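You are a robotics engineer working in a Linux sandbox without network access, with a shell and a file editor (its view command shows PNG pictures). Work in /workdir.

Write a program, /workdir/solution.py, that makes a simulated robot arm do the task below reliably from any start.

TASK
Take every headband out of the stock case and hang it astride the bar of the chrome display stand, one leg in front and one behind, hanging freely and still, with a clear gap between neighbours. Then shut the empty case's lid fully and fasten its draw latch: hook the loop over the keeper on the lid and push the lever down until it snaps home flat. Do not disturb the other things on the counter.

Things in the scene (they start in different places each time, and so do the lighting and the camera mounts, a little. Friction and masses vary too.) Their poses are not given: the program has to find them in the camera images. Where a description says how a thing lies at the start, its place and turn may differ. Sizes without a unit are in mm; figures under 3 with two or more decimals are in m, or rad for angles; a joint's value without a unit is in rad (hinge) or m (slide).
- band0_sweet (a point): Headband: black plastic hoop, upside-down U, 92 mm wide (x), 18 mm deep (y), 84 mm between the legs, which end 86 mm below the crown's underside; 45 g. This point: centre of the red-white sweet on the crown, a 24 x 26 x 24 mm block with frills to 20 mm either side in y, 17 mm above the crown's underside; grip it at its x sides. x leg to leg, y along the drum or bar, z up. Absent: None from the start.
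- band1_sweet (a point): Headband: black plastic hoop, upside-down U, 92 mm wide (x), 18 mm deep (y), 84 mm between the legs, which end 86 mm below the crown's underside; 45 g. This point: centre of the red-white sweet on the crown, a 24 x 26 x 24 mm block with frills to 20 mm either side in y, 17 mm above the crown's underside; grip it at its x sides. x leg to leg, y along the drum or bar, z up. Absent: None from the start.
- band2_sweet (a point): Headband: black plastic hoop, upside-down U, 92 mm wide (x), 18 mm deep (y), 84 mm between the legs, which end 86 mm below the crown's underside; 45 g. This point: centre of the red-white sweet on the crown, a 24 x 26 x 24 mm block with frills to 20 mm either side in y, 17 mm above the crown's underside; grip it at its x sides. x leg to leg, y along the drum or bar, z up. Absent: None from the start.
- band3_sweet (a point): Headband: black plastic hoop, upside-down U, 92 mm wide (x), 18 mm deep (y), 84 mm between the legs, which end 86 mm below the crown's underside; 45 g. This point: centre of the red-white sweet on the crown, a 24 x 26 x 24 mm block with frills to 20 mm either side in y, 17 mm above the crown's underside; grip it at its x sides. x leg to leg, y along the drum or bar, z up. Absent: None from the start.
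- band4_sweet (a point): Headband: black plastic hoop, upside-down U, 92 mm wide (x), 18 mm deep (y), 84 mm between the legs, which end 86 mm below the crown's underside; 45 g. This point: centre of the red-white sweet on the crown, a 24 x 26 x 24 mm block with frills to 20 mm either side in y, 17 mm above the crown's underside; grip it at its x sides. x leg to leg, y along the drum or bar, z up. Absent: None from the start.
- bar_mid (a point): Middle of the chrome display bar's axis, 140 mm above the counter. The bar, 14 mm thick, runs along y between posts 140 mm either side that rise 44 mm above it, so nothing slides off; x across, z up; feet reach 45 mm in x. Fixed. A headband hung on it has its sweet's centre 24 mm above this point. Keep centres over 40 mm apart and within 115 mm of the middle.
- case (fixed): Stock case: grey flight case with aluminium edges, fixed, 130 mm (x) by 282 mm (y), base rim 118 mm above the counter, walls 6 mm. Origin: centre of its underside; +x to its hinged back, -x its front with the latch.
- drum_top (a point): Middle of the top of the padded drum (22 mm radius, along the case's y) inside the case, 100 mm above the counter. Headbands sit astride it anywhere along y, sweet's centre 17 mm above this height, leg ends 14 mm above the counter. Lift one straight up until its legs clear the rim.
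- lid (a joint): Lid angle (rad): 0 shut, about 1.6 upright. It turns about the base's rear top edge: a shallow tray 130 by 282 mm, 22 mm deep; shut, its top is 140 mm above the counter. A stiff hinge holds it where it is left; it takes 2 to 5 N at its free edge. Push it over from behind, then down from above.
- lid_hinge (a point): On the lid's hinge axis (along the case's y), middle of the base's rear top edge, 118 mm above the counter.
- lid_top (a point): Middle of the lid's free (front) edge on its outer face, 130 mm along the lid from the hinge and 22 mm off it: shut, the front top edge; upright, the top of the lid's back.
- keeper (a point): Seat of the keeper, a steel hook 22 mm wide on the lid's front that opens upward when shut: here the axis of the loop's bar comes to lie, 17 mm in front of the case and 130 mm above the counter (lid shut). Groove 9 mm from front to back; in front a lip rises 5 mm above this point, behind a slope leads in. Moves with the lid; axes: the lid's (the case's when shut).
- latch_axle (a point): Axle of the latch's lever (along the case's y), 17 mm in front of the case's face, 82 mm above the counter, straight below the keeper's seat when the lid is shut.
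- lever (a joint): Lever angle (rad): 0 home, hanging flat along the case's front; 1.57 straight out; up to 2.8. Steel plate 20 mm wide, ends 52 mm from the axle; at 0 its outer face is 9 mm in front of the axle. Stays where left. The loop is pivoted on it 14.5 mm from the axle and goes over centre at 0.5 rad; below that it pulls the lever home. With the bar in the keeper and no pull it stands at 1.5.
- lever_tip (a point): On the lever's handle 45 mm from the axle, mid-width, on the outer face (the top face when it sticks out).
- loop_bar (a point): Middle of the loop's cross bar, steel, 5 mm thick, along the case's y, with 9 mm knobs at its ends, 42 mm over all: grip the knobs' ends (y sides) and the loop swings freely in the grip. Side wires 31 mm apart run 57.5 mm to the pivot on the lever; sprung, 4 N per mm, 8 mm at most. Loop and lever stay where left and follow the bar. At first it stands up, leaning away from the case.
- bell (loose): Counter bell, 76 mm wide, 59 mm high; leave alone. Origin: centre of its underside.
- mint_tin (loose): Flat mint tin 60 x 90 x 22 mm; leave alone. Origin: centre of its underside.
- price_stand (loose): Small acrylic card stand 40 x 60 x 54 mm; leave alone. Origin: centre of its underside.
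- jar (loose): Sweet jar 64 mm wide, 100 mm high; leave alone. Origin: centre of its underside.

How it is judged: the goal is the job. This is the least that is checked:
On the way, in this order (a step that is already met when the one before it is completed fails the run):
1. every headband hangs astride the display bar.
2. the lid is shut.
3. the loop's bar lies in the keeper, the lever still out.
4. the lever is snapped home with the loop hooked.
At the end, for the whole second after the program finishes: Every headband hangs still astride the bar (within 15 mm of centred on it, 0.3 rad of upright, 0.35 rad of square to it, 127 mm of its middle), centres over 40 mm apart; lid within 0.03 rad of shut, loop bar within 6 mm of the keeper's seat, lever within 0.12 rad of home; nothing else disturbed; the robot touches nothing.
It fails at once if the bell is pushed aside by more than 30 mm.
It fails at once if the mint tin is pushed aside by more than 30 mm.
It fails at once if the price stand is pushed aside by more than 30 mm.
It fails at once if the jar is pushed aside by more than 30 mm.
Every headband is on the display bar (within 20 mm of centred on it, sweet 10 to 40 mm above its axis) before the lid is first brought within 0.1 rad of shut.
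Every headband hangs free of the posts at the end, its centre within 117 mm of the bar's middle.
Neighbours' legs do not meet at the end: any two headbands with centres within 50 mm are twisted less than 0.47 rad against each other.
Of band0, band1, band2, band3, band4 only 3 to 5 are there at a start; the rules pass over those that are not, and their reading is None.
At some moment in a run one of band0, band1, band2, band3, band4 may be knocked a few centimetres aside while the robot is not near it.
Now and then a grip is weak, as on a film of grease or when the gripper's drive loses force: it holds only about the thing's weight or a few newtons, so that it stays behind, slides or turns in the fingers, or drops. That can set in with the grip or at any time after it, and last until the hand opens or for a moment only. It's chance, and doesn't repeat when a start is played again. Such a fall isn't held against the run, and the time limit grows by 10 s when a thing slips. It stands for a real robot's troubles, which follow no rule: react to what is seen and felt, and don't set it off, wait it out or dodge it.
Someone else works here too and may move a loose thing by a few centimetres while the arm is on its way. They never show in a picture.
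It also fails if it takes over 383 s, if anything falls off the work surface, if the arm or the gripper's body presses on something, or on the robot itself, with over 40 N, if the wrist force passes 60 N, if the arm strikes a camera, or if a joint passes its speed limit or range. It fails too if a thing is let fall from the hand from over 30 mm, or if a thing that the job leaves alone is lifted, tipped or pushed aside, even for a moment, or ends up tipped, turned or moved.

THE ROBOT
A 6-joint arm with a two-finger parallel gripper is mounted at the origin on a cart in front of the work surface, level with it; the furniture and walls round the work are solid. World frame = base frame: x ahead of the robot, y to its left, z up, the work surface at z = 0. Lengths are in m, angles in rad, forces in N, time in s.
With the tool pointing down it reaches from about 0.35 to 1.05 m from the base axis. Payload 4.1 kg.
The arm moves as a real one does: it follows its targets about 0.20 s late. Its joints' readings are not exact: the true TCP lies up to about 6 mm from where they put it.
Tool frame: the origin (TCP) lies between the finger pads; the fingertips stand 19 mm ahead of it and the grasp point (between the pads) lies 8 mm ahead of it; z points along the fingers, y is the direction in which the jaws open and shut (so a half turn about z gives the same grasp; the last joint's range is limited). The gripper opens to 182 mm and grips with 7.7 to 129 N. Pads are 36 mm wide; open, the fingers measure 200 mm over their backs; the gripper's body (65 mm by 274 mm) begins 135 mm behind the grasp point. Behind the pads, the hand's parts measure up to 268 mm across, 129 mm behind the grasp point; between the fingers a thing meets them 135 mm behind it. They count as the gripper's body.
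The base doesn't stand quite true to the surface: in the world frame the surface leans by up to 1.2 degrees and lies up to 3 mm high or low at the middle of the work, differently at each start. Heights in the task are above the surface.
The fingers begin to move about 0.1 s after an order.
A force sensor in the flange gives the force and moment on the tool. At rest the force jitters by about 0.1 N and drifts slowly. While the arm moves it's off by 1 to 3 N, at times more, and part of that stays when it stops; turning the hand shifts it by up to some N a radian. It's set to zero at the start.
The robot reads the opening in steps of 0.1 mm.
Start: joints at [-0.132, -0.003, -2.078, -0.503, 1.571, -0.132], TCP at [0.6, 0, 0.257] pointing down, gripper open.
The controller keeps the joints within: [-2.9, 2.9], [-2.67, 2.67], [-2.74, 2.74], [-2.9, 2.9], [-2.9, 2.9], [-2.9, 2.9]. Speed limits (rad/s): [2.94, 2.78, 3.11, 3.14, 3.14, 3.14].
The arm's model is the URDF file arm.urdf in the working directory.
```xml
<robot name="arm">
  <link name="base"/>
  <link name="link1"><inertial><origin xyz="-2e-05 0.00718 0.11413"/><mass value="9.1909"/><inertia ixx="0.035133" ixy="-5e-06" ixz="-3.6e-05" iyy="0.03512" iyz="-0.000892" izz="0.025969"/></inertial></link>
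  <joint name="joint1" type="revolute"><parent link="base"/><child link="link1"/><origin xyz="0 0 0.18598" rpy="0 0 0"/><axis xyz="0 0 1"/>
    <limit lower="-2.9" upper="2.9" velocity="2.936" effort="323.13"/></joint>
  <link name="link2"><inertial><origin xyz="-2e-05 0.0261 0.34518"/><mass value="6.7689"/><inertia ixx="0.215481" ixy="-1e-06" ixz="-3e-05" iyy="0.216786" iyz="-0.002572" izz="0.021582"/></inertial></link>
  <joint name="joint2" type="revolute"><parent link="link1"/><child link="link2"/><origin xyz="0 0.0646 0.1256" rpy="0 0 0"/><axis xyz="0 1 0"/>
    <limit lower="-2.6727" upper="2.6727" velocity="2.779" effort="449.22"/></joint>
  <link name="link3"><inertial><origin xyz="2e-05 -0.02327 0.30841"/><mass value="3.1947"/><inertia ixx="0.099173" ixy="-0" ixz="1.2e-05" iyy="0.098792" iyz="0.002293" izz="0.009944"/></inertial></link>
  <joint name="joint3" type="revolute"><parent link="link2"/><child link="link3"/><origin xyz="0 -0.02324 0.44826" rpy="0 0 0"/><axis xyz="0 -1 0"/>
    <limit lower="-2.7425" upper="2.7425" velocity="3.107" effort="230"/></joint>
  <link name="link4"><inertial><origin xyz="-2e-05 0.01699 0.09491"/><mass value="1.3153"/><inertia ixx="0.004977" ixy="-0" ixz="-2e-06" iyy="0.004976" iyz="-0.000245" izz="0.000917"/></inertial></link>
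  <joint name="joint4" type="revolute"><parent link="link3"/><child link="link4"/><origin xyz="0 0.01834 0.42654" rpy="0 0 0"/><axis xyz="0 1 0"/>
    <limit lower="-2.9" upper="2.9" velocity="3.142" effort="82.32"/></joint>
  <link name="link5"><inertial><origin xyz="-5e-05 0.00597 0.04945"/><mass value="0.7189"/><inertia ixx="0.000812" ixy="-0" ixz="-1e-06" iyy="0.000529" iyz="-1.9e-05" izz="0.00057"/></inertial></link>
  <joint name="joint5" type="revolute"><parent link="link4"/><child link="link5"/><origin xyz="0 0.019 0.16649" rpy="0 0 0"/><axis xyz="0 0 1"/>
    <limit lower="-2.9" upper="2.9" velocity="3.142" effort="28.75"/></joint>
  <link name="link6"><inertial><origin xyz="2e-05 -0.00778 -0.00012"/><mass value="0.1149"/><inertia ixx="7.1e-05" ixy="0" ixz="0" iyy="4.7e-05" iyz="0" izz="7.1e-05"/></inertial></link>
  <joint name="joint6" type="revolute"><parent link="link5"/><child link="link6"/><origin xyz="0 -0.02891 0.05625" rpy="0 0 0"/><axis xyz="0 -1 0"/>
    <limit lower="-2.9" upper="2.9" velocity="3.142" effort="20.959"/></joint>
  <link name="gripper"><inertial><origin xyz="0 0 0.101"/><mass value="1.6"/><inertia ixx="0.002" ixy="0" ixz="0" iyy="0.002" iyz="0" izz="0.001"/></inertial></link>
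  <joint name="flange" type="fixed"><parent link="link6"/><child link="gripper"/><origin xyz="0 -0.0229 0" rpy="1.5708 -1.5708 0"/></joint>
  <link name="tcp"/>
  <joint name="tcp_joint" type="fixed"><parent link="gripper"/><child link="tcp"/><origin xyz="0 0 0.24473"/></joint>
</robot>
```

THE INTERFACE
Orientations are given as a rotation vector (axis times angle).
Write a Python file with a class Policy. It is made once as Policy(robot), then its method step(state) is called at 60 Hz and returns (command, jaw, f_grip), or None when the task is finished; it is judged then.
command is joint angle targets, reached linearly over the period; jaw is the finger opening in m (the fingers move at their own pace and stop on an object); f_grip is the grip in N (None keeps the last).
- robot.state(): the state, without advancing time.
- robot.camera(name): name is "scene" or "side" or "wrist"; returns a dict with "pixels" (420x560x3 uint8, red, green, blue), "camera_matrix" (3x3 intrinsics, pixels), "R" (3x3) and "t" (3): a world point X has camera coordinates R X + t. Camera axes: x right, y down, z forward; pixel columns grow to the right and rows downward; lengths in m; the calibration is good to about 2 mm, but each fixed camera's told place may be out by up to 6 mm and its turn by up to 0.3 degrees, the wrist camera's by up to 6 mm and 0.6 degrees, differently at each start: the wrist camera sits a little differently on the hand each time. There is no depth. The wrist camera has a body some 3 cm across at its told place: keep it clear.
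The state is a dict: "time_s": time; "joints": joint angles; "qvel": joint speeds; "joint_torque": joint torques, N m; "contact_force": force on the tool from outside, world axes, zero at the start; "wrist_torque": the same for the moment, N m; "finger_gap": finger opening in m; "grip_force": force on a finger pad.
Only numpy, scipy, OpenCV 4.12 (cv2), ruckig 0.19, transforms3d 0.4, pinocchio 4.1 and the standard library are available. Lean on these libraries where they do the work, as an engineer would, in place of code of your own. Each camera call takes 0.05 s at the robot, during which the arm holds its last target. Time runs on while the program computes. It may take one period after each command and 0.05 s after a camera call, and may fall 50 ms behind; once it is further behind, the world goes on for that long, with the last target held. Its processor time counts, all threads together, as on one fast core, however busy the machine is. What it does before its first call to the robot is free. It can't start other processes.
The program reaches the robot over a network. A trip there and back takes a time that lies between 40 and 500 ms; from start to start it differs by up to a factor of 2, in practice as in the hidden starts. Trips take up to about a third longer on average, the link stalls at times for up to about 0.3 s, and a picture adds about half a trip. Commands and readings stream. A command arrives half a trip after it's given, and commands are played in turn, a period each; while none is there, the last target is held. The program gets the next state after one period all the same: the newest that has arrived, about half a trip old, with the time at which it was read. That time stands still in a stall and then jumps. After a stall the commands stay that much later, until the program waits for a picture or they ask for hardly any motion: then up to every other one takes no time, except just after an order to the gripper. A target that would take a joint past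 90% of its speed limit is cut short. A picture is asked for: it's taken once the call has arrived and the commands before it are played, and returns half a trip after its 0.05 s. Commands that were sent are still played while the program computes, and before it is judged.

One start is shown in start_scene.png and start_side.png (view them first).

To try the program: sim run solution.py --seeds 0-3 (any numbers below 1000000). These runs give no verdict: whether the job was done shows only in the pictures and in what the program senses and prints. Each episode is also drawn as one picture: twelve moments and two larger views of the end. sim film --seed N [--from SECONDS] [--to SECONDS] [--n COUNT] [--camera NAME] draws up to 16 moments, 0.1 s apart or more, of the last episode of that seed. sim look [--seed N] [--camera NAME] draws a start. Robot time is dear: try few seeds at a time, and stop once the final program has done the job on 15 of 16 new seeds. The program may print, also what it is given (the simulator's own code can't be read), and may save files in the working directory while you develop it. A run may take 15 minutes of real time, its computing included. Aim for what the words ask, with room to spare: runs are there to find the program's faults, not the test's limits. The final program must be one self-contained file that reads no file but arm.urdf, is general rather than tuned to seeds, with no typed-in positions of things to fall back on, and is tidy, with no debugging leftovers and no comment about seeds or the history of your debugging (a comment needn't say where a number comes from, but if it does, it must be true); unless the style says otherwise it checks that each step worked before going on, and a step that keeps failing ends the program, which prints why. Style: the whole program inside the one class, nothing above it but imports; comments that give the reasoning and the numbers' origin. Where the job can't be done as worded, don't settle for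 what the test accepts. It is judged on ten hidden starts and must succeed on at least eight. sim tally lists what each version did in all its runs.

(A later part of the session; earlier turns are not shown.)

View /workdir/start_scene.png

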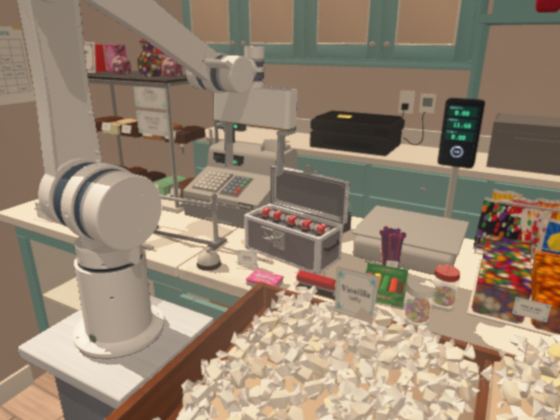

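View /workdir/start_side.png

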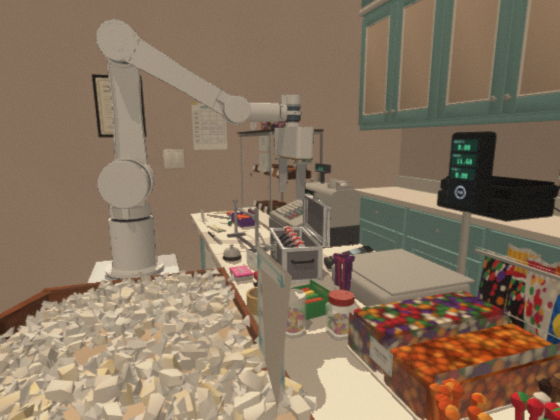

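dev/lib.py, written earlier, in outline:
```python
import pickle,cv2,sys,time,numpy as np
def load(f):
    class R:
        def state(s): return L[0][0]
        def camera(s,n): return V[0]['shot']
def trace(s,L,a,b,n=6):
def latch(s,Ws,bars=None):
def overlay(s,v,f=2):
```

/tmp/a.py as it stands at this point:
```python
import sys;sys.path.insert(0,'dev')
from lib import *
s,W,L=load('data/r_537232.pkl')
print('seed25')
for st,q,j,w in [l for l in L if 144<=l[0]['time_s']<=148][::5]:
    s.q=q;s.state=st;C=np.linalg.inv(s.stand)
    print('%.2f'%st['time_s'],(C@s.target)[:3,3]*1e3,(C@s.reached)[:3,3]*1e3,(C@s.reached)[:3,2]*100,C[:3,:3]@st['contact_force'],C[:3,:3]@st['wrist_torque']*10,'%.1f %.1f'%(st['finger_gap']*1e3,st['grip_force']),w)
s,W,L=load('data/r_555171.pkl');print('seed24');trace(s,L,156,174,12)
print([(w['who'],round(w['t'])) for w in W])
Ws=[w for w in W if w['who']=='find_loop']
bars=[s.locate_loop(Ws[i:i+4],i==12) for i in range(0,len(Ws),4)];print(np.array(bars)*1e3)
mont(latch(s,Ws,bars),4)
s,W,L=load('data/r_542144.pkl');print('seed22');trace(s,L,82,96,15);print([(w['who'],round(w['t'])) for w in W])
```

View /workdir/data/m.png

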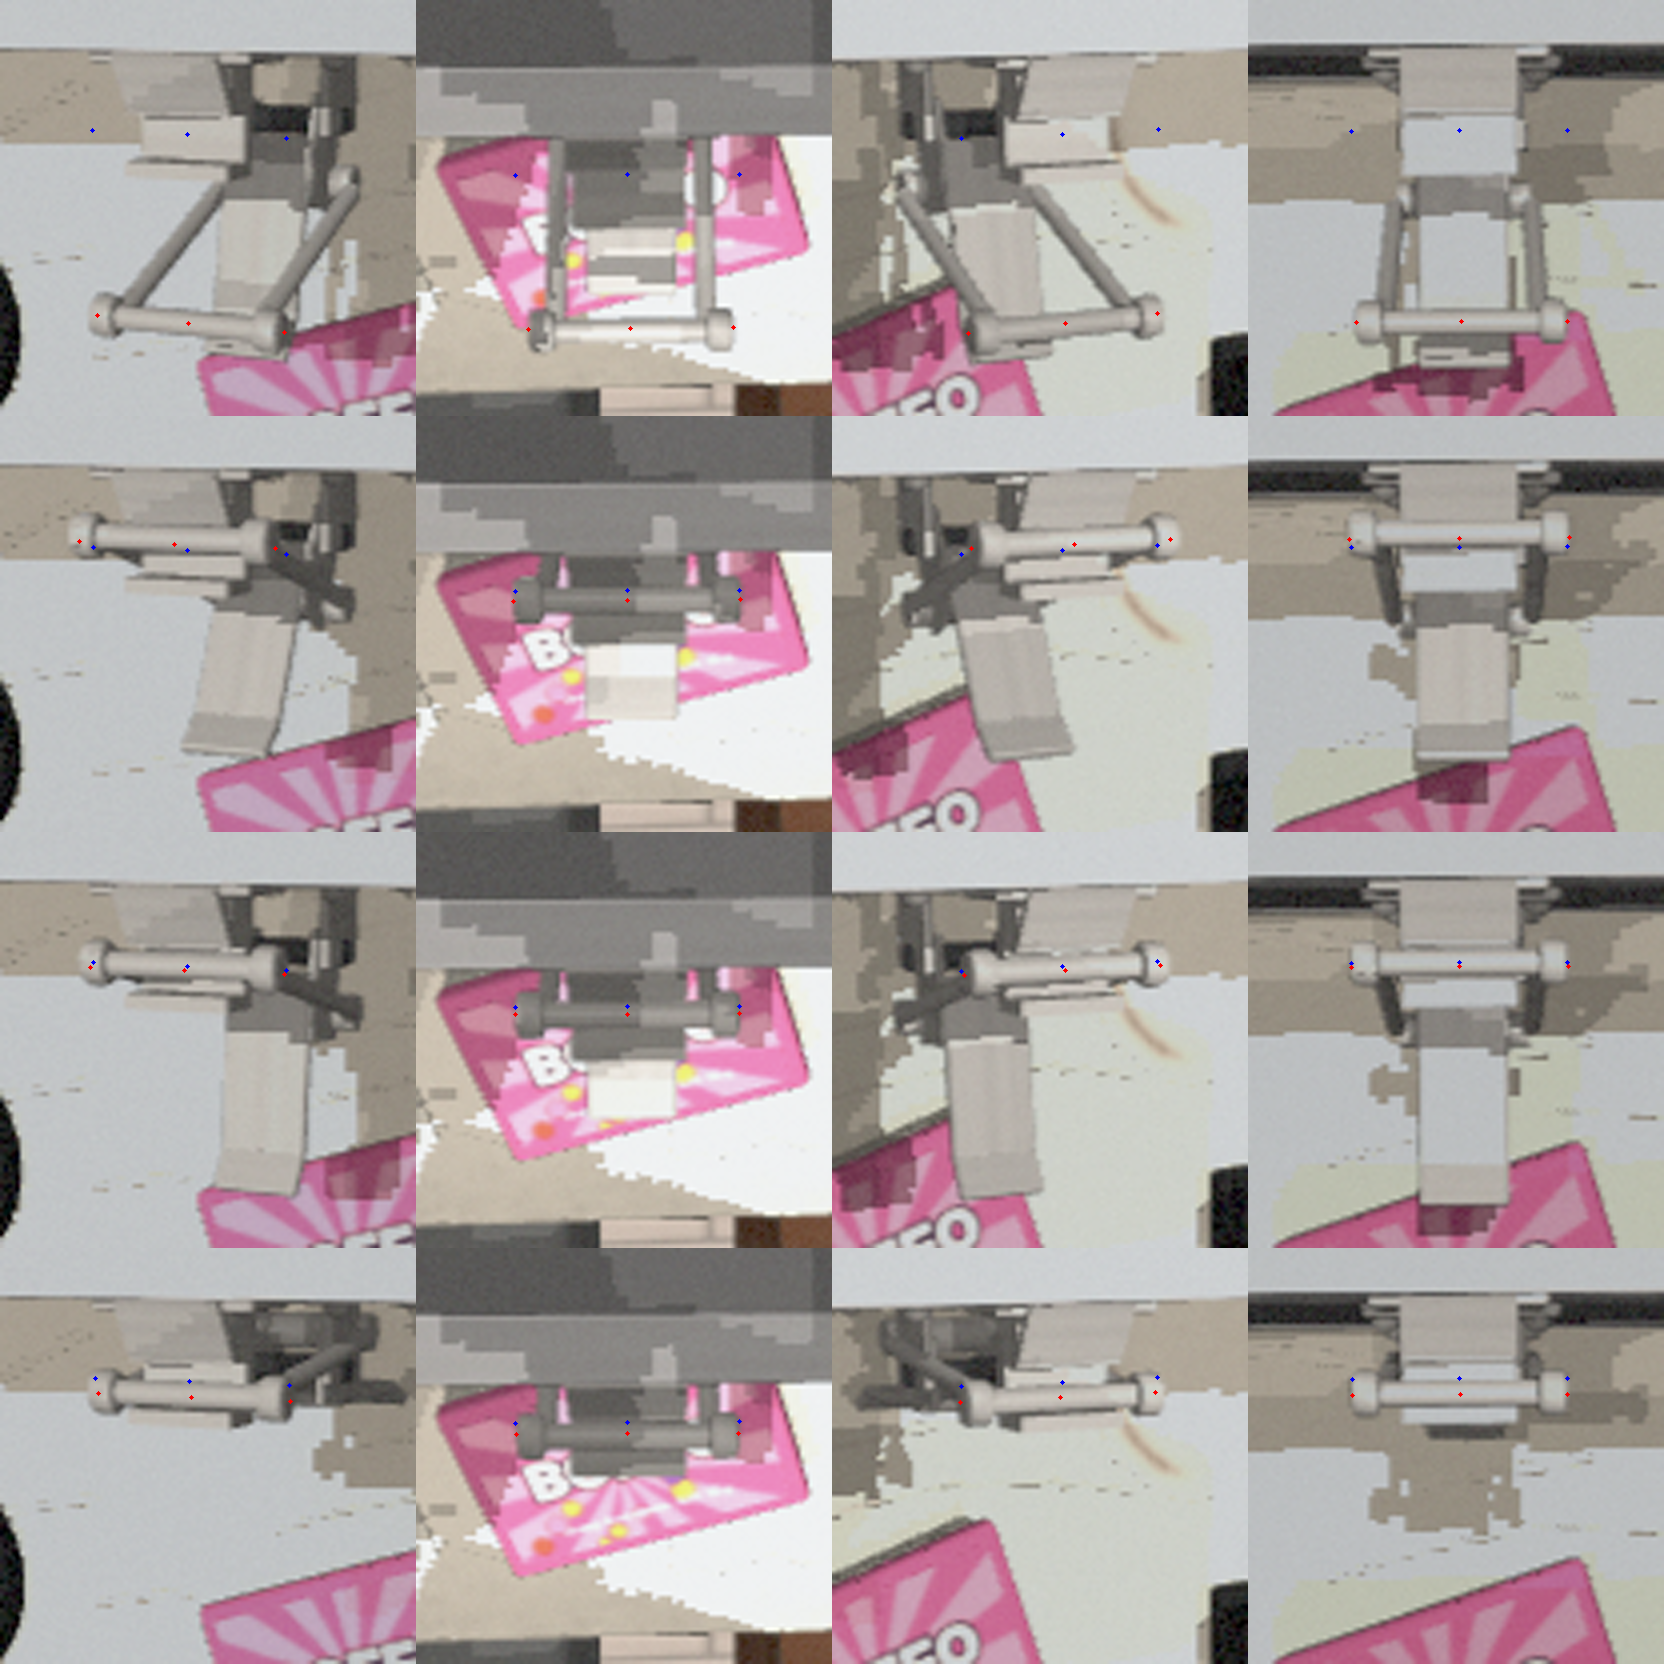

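```bash
cd /workdir && cat > /tmp/a.py <<'EOF'
import sys,glob;sys.path.insert(0,'dev')
from lib import *
import itertools
for f in sorted(glob.glob('data/r_*.pkl')):
    V,L,d=pickle.load(open(f,'rb'))
    out=[]
    for k,g in itertools.groupby(L,key=lambda l:l[2]==0 and .018<l[0]['finger_gap']<.044 and l[0]['grip_force']<8):
        g=list(g)
        if k and len(g)>20: out.append((round(g[0][0]['time_s'],1),round(g[-1][0]['time_s'],1),round(np.median([l[0]['grip_force'] for l in g]),1)))
    print(f,out)
s,W,L=load('data/r_537232.pkl')
trace(s,L,131,144,20)
ims=[]
for w in W:
    if 108<w['t']<150 and w['gap']<.03: ims.append(cv2.resize(w['rgb'][130:340,170:390],None,fx=2,fy=2));print(w['t'])
s,W,L=load('data/r_542144.pkl')
for w in W:
    if 80<w['t']<100 and w['gap']<.03: ims.append(cv2.resize(w['rgb'][130:340,170:390],None,fx=2,fy=2));print(w['t'])
mont(ims,3)
EOF
python3 /tmp/a.py
```

View /workdir/data/m.png

```text
data/r_535176.pkl [(37.7, 38.2, np.float64(0.0))]
data/r_537232.pkl [(131.9, 137.8, np.float64(3.6))]
data/r_538198.pkl []
data/r_540171.pkl [(83.3, 88.8, np.float64(1.2))]
data/r_541180.pkl []
data/r_542144.pkl [(81.7, 87.5, np.float64(0.9)), (116.1, 128.9, np.float64(6.8))]
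data/r_548200.pkl []
data/r_554204.pkl []
data/r_555171.pkl []
data/r_557150.pkl []
data/r_557183.pkl []
data/r_557211.pkl [(37.6, 38.1, np.float64(0.0))]
data/r_557213.pkl []
data/r_557226.pkl [(39.5, 40.0, np.float64(0.0))]
data/r_561174.pkl []
131.01 [  -1.1 -105.7  128.3] [  -1.  -105.   128.4] [0.5 0.1 0.4] 46.0 0.0 hang_all/transfer/take/approach/move/follow/glide
131.34 [  -1.1 -105.7  128.3] [  -0.8 -105.1  128.5] [0.5 0.1 0.4] 46.0 0.0 hang_all/transfer/take/close
131.68 [  -1.1 -105.7  128.3] [  -0.8 -105.1  128.5] [0.3 0.1 0.3] 26.8 0.0 hang_all/transfer/take/close
132.01 [  -1.1 -105.7  128.3] [  -0.8 -105.1  128.5] [ 0.6  0.5 -0.1] 24.0 3.4 hang_all/transfer/take/close
132.26 [  -1.1 -105.7  128.3] [  -0.8 -105.1  128.5] [0.5 0.1 0.5] 24.0 3.6 hang_all/transfer/take/close
132.67 [  -1.1 -105.7  128.3] [  -0.9 -105.1  128. ] [ 0.5 -0.1  0.8] 24.0 3.6 hang_all/transfer/take/close
132.99 [  -1.1 -105.7  128.3] [  -0.9 -105.1  127.9] [0.6 0.1 0.9] 24.0 3.6 hang_all/transfer/take/close
133.34 [  -1.1 -105.7  128.3] [  -1.  -105.   127.9] [0.5 0.1 0.7] 24.0 3.6 hang_all/transfer/take/close
133.68 [  -1.1 -105.7  128.3] [  -1.  -105.1  127.9] [ 0.5 -0.   0.7] 24.0 3.6 hang_all/transfer/take/close
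134.01 [  -1.1 -105.7  128.3] [  -0.9 -105.1  127.9] [ 0.5 -0.1  0.6] 24.0 3.6 hang_all/transfer/take/close
134.71 [  -1.1 -105.7  128.7] [  -1.  -105.1  127.9] [ 0.6 -0.1  0.7] 24.0 3.6 hang_all/transfer/lift_out/take_up/move/follow/glide
135.05 [  -1.1 -105.7  130.8] [  -1.  -105.   127.9] [ 0.5 -0.1  0.7] 24.0 3.6 hang_all/transfer/lift_out/take_up/settle/wait
135.38 [  -1.1 -105.7  130.8] [  -1.3 -104.9  128.2] [ 0.3 -0.   0.1] 24.0 3.6 hang_all/transfer/lift_out/take_up/settle/wait
135.72 [  -1.1 -105.7  130.8] [  -2.1 -105.9  129.9] [ 0.6  0.1 -0.1] 24.0 3.6 hang_all/transfer/lift_out/take_up/settle
136.03 [  -1.1 -105.7  130.8] [  -2.2 -105.8  130. ] [ 0.6 -0.2  0.1] 24.0 3.6 hang_all/transfer/lift_out/take_up/settle
136.38 [  -1.1 -105.7  130.8] [  -2.2 -105.8  130. ] [ 0.4 -0.4 -0.1] 24.0 3.6 hang_all/transfer/lift_out/take_up/settle
136.71 [  -1.1 -105.7  130.8] [  -2.2 -105.8  130. ] [ 0.5 -0.2 -0.2] 24.0 3.6 hang_all/transfer/lift_out/move/follow/glide
137.03 [  -1.1 -105.7  137.7] [  -1.4 -106.2  130.7] [ 0.5  0.2 -0.1] 24.0 3.6 hang_all/transfer/lift_out/move/follow/glide
137.36 [  -1.1 -105.7  141.1] [  -1.5 -106.3  134.9] [ 0.5  0.5 -0.4] 24.0 3.6 hang_all/transfer/lift_out/move/follow/glide
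137.71 [  -0.7 -105.7  160.9] [  -1.4 -106.4  140.5] [ 0.2 -0.   0.2] 24.0 3.6 hang_all/transfer/lift_out/move/follow/glide
138.03 [  -0.4 -105.7  173.3] [  -0.7 -105.7  152.8] [ 0.5  1.  -0. ] 23.8 15.0 hang_all/transfer/lift_out/move/follow/glide
138.38 [  -0.4 -105.7  187.5] [   0.6 -106.4  173. ] [0.8 0.1 0.2] 23.8 15.0 hang_all/transfer/lift_out/rise/move/follow/glide
138.71 [  -0.4 -105.7  235.3] [  -1.3 -105.1  179.2] [ 1.2  0.2 -0.9] 23.8 15.0 hang_all/transfer/lift_out/rise/move/follow/glide
139.03 [  -0.4 -105.7  285. ] [  -0.2 -105.7  221.2] [ 1.   0.2 -1.8] 23.8 15.0 hang_all/transfer/lift_out/rise/move/follow/glide
139.38 [  -0.4 -105.7  318.3] [  -0.2 -105.7  273.3] [-0.   0.7 -0.2] 23.8 15.0 hang_all/transfer/lift_out/rise/move/follow/glide
140.08 [  -1.  -103.9  319.6] [  -0.6 -105.4  318.8] [ 0.1 -0.1 -0.5] 23.8 15.0 hang_all/transfer/hang/look/travel/follow/glide
140.43 [-18.8 -43.4 320.2] [  -0.6 -105.8  319.9] [ 0.7 -0.5 -0.4] 23.8 15.0 hang_all/transfer/hang/look/travel/follow/glide
140.72 [-47.1  52.4 321.1] [ -6. -80. 324.] [ 1.2 -1.6 -0.8] 23.8 15.0 hang_all/transfer/hang/look/travel/follow/glide
141.07 [-75.4 148.2 322. ] [-35.5  16.3 323.5] [ 1.7 -0.1 -0.4] 23.8 15.0 hang_all/transfer/hang/look/travel/follow/glide
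141.43 [-103.6  244.   322.9] [-65.2 116.2 324.4] [ 1.5 -0.7 -1.5] 23.8 15.0 hang_all/transfer/hang/look/travel/follow/glide
141.74 [-126.8  322.5  323.6] [-91.8 206.5 325.3] [0.9 0.7 0.4] 23.8 15.0 hang_all/transfer/hang/look/travel/follow/glide
142.08 [-129.1  330.3  323.7] [-121.8  297.6  325.1] [-0.   1.8  1.6] 23.8 15.0 hang_all/transfer/hang/look/settle/wait
142.41 [-129.1  330.3  323.7] [-131.3  327.7  322.3] [0.7 0.  0.4] 23.8 15.0 hang_all/transfer/hang/look/settle/wait
142.72 [-129.1  330.3  323.7] [-129.9  329.2  322.9] [ 0.3 -0.1 -0.1] 23.8 15.0 hang_all/transfer/hang/look/settle
143.41 [-129.8  336.6  321.2] [-129.3  330.6  323.7] [ 0.5 -0.5 -0.1] 23.8 15.0 hang_all/transfer/hang/travel/follow/glide
143.71 [-131.9  354.5  313.9] [-129.1  333.1  323.2] [ 0.4 -0.6  0.3] 23.8 15.0 hang_all/transfer/hang/travel/follow/glide
112.3833
115.8833
134.2417
139.5417
142.8333
84.0333
89.2583
```

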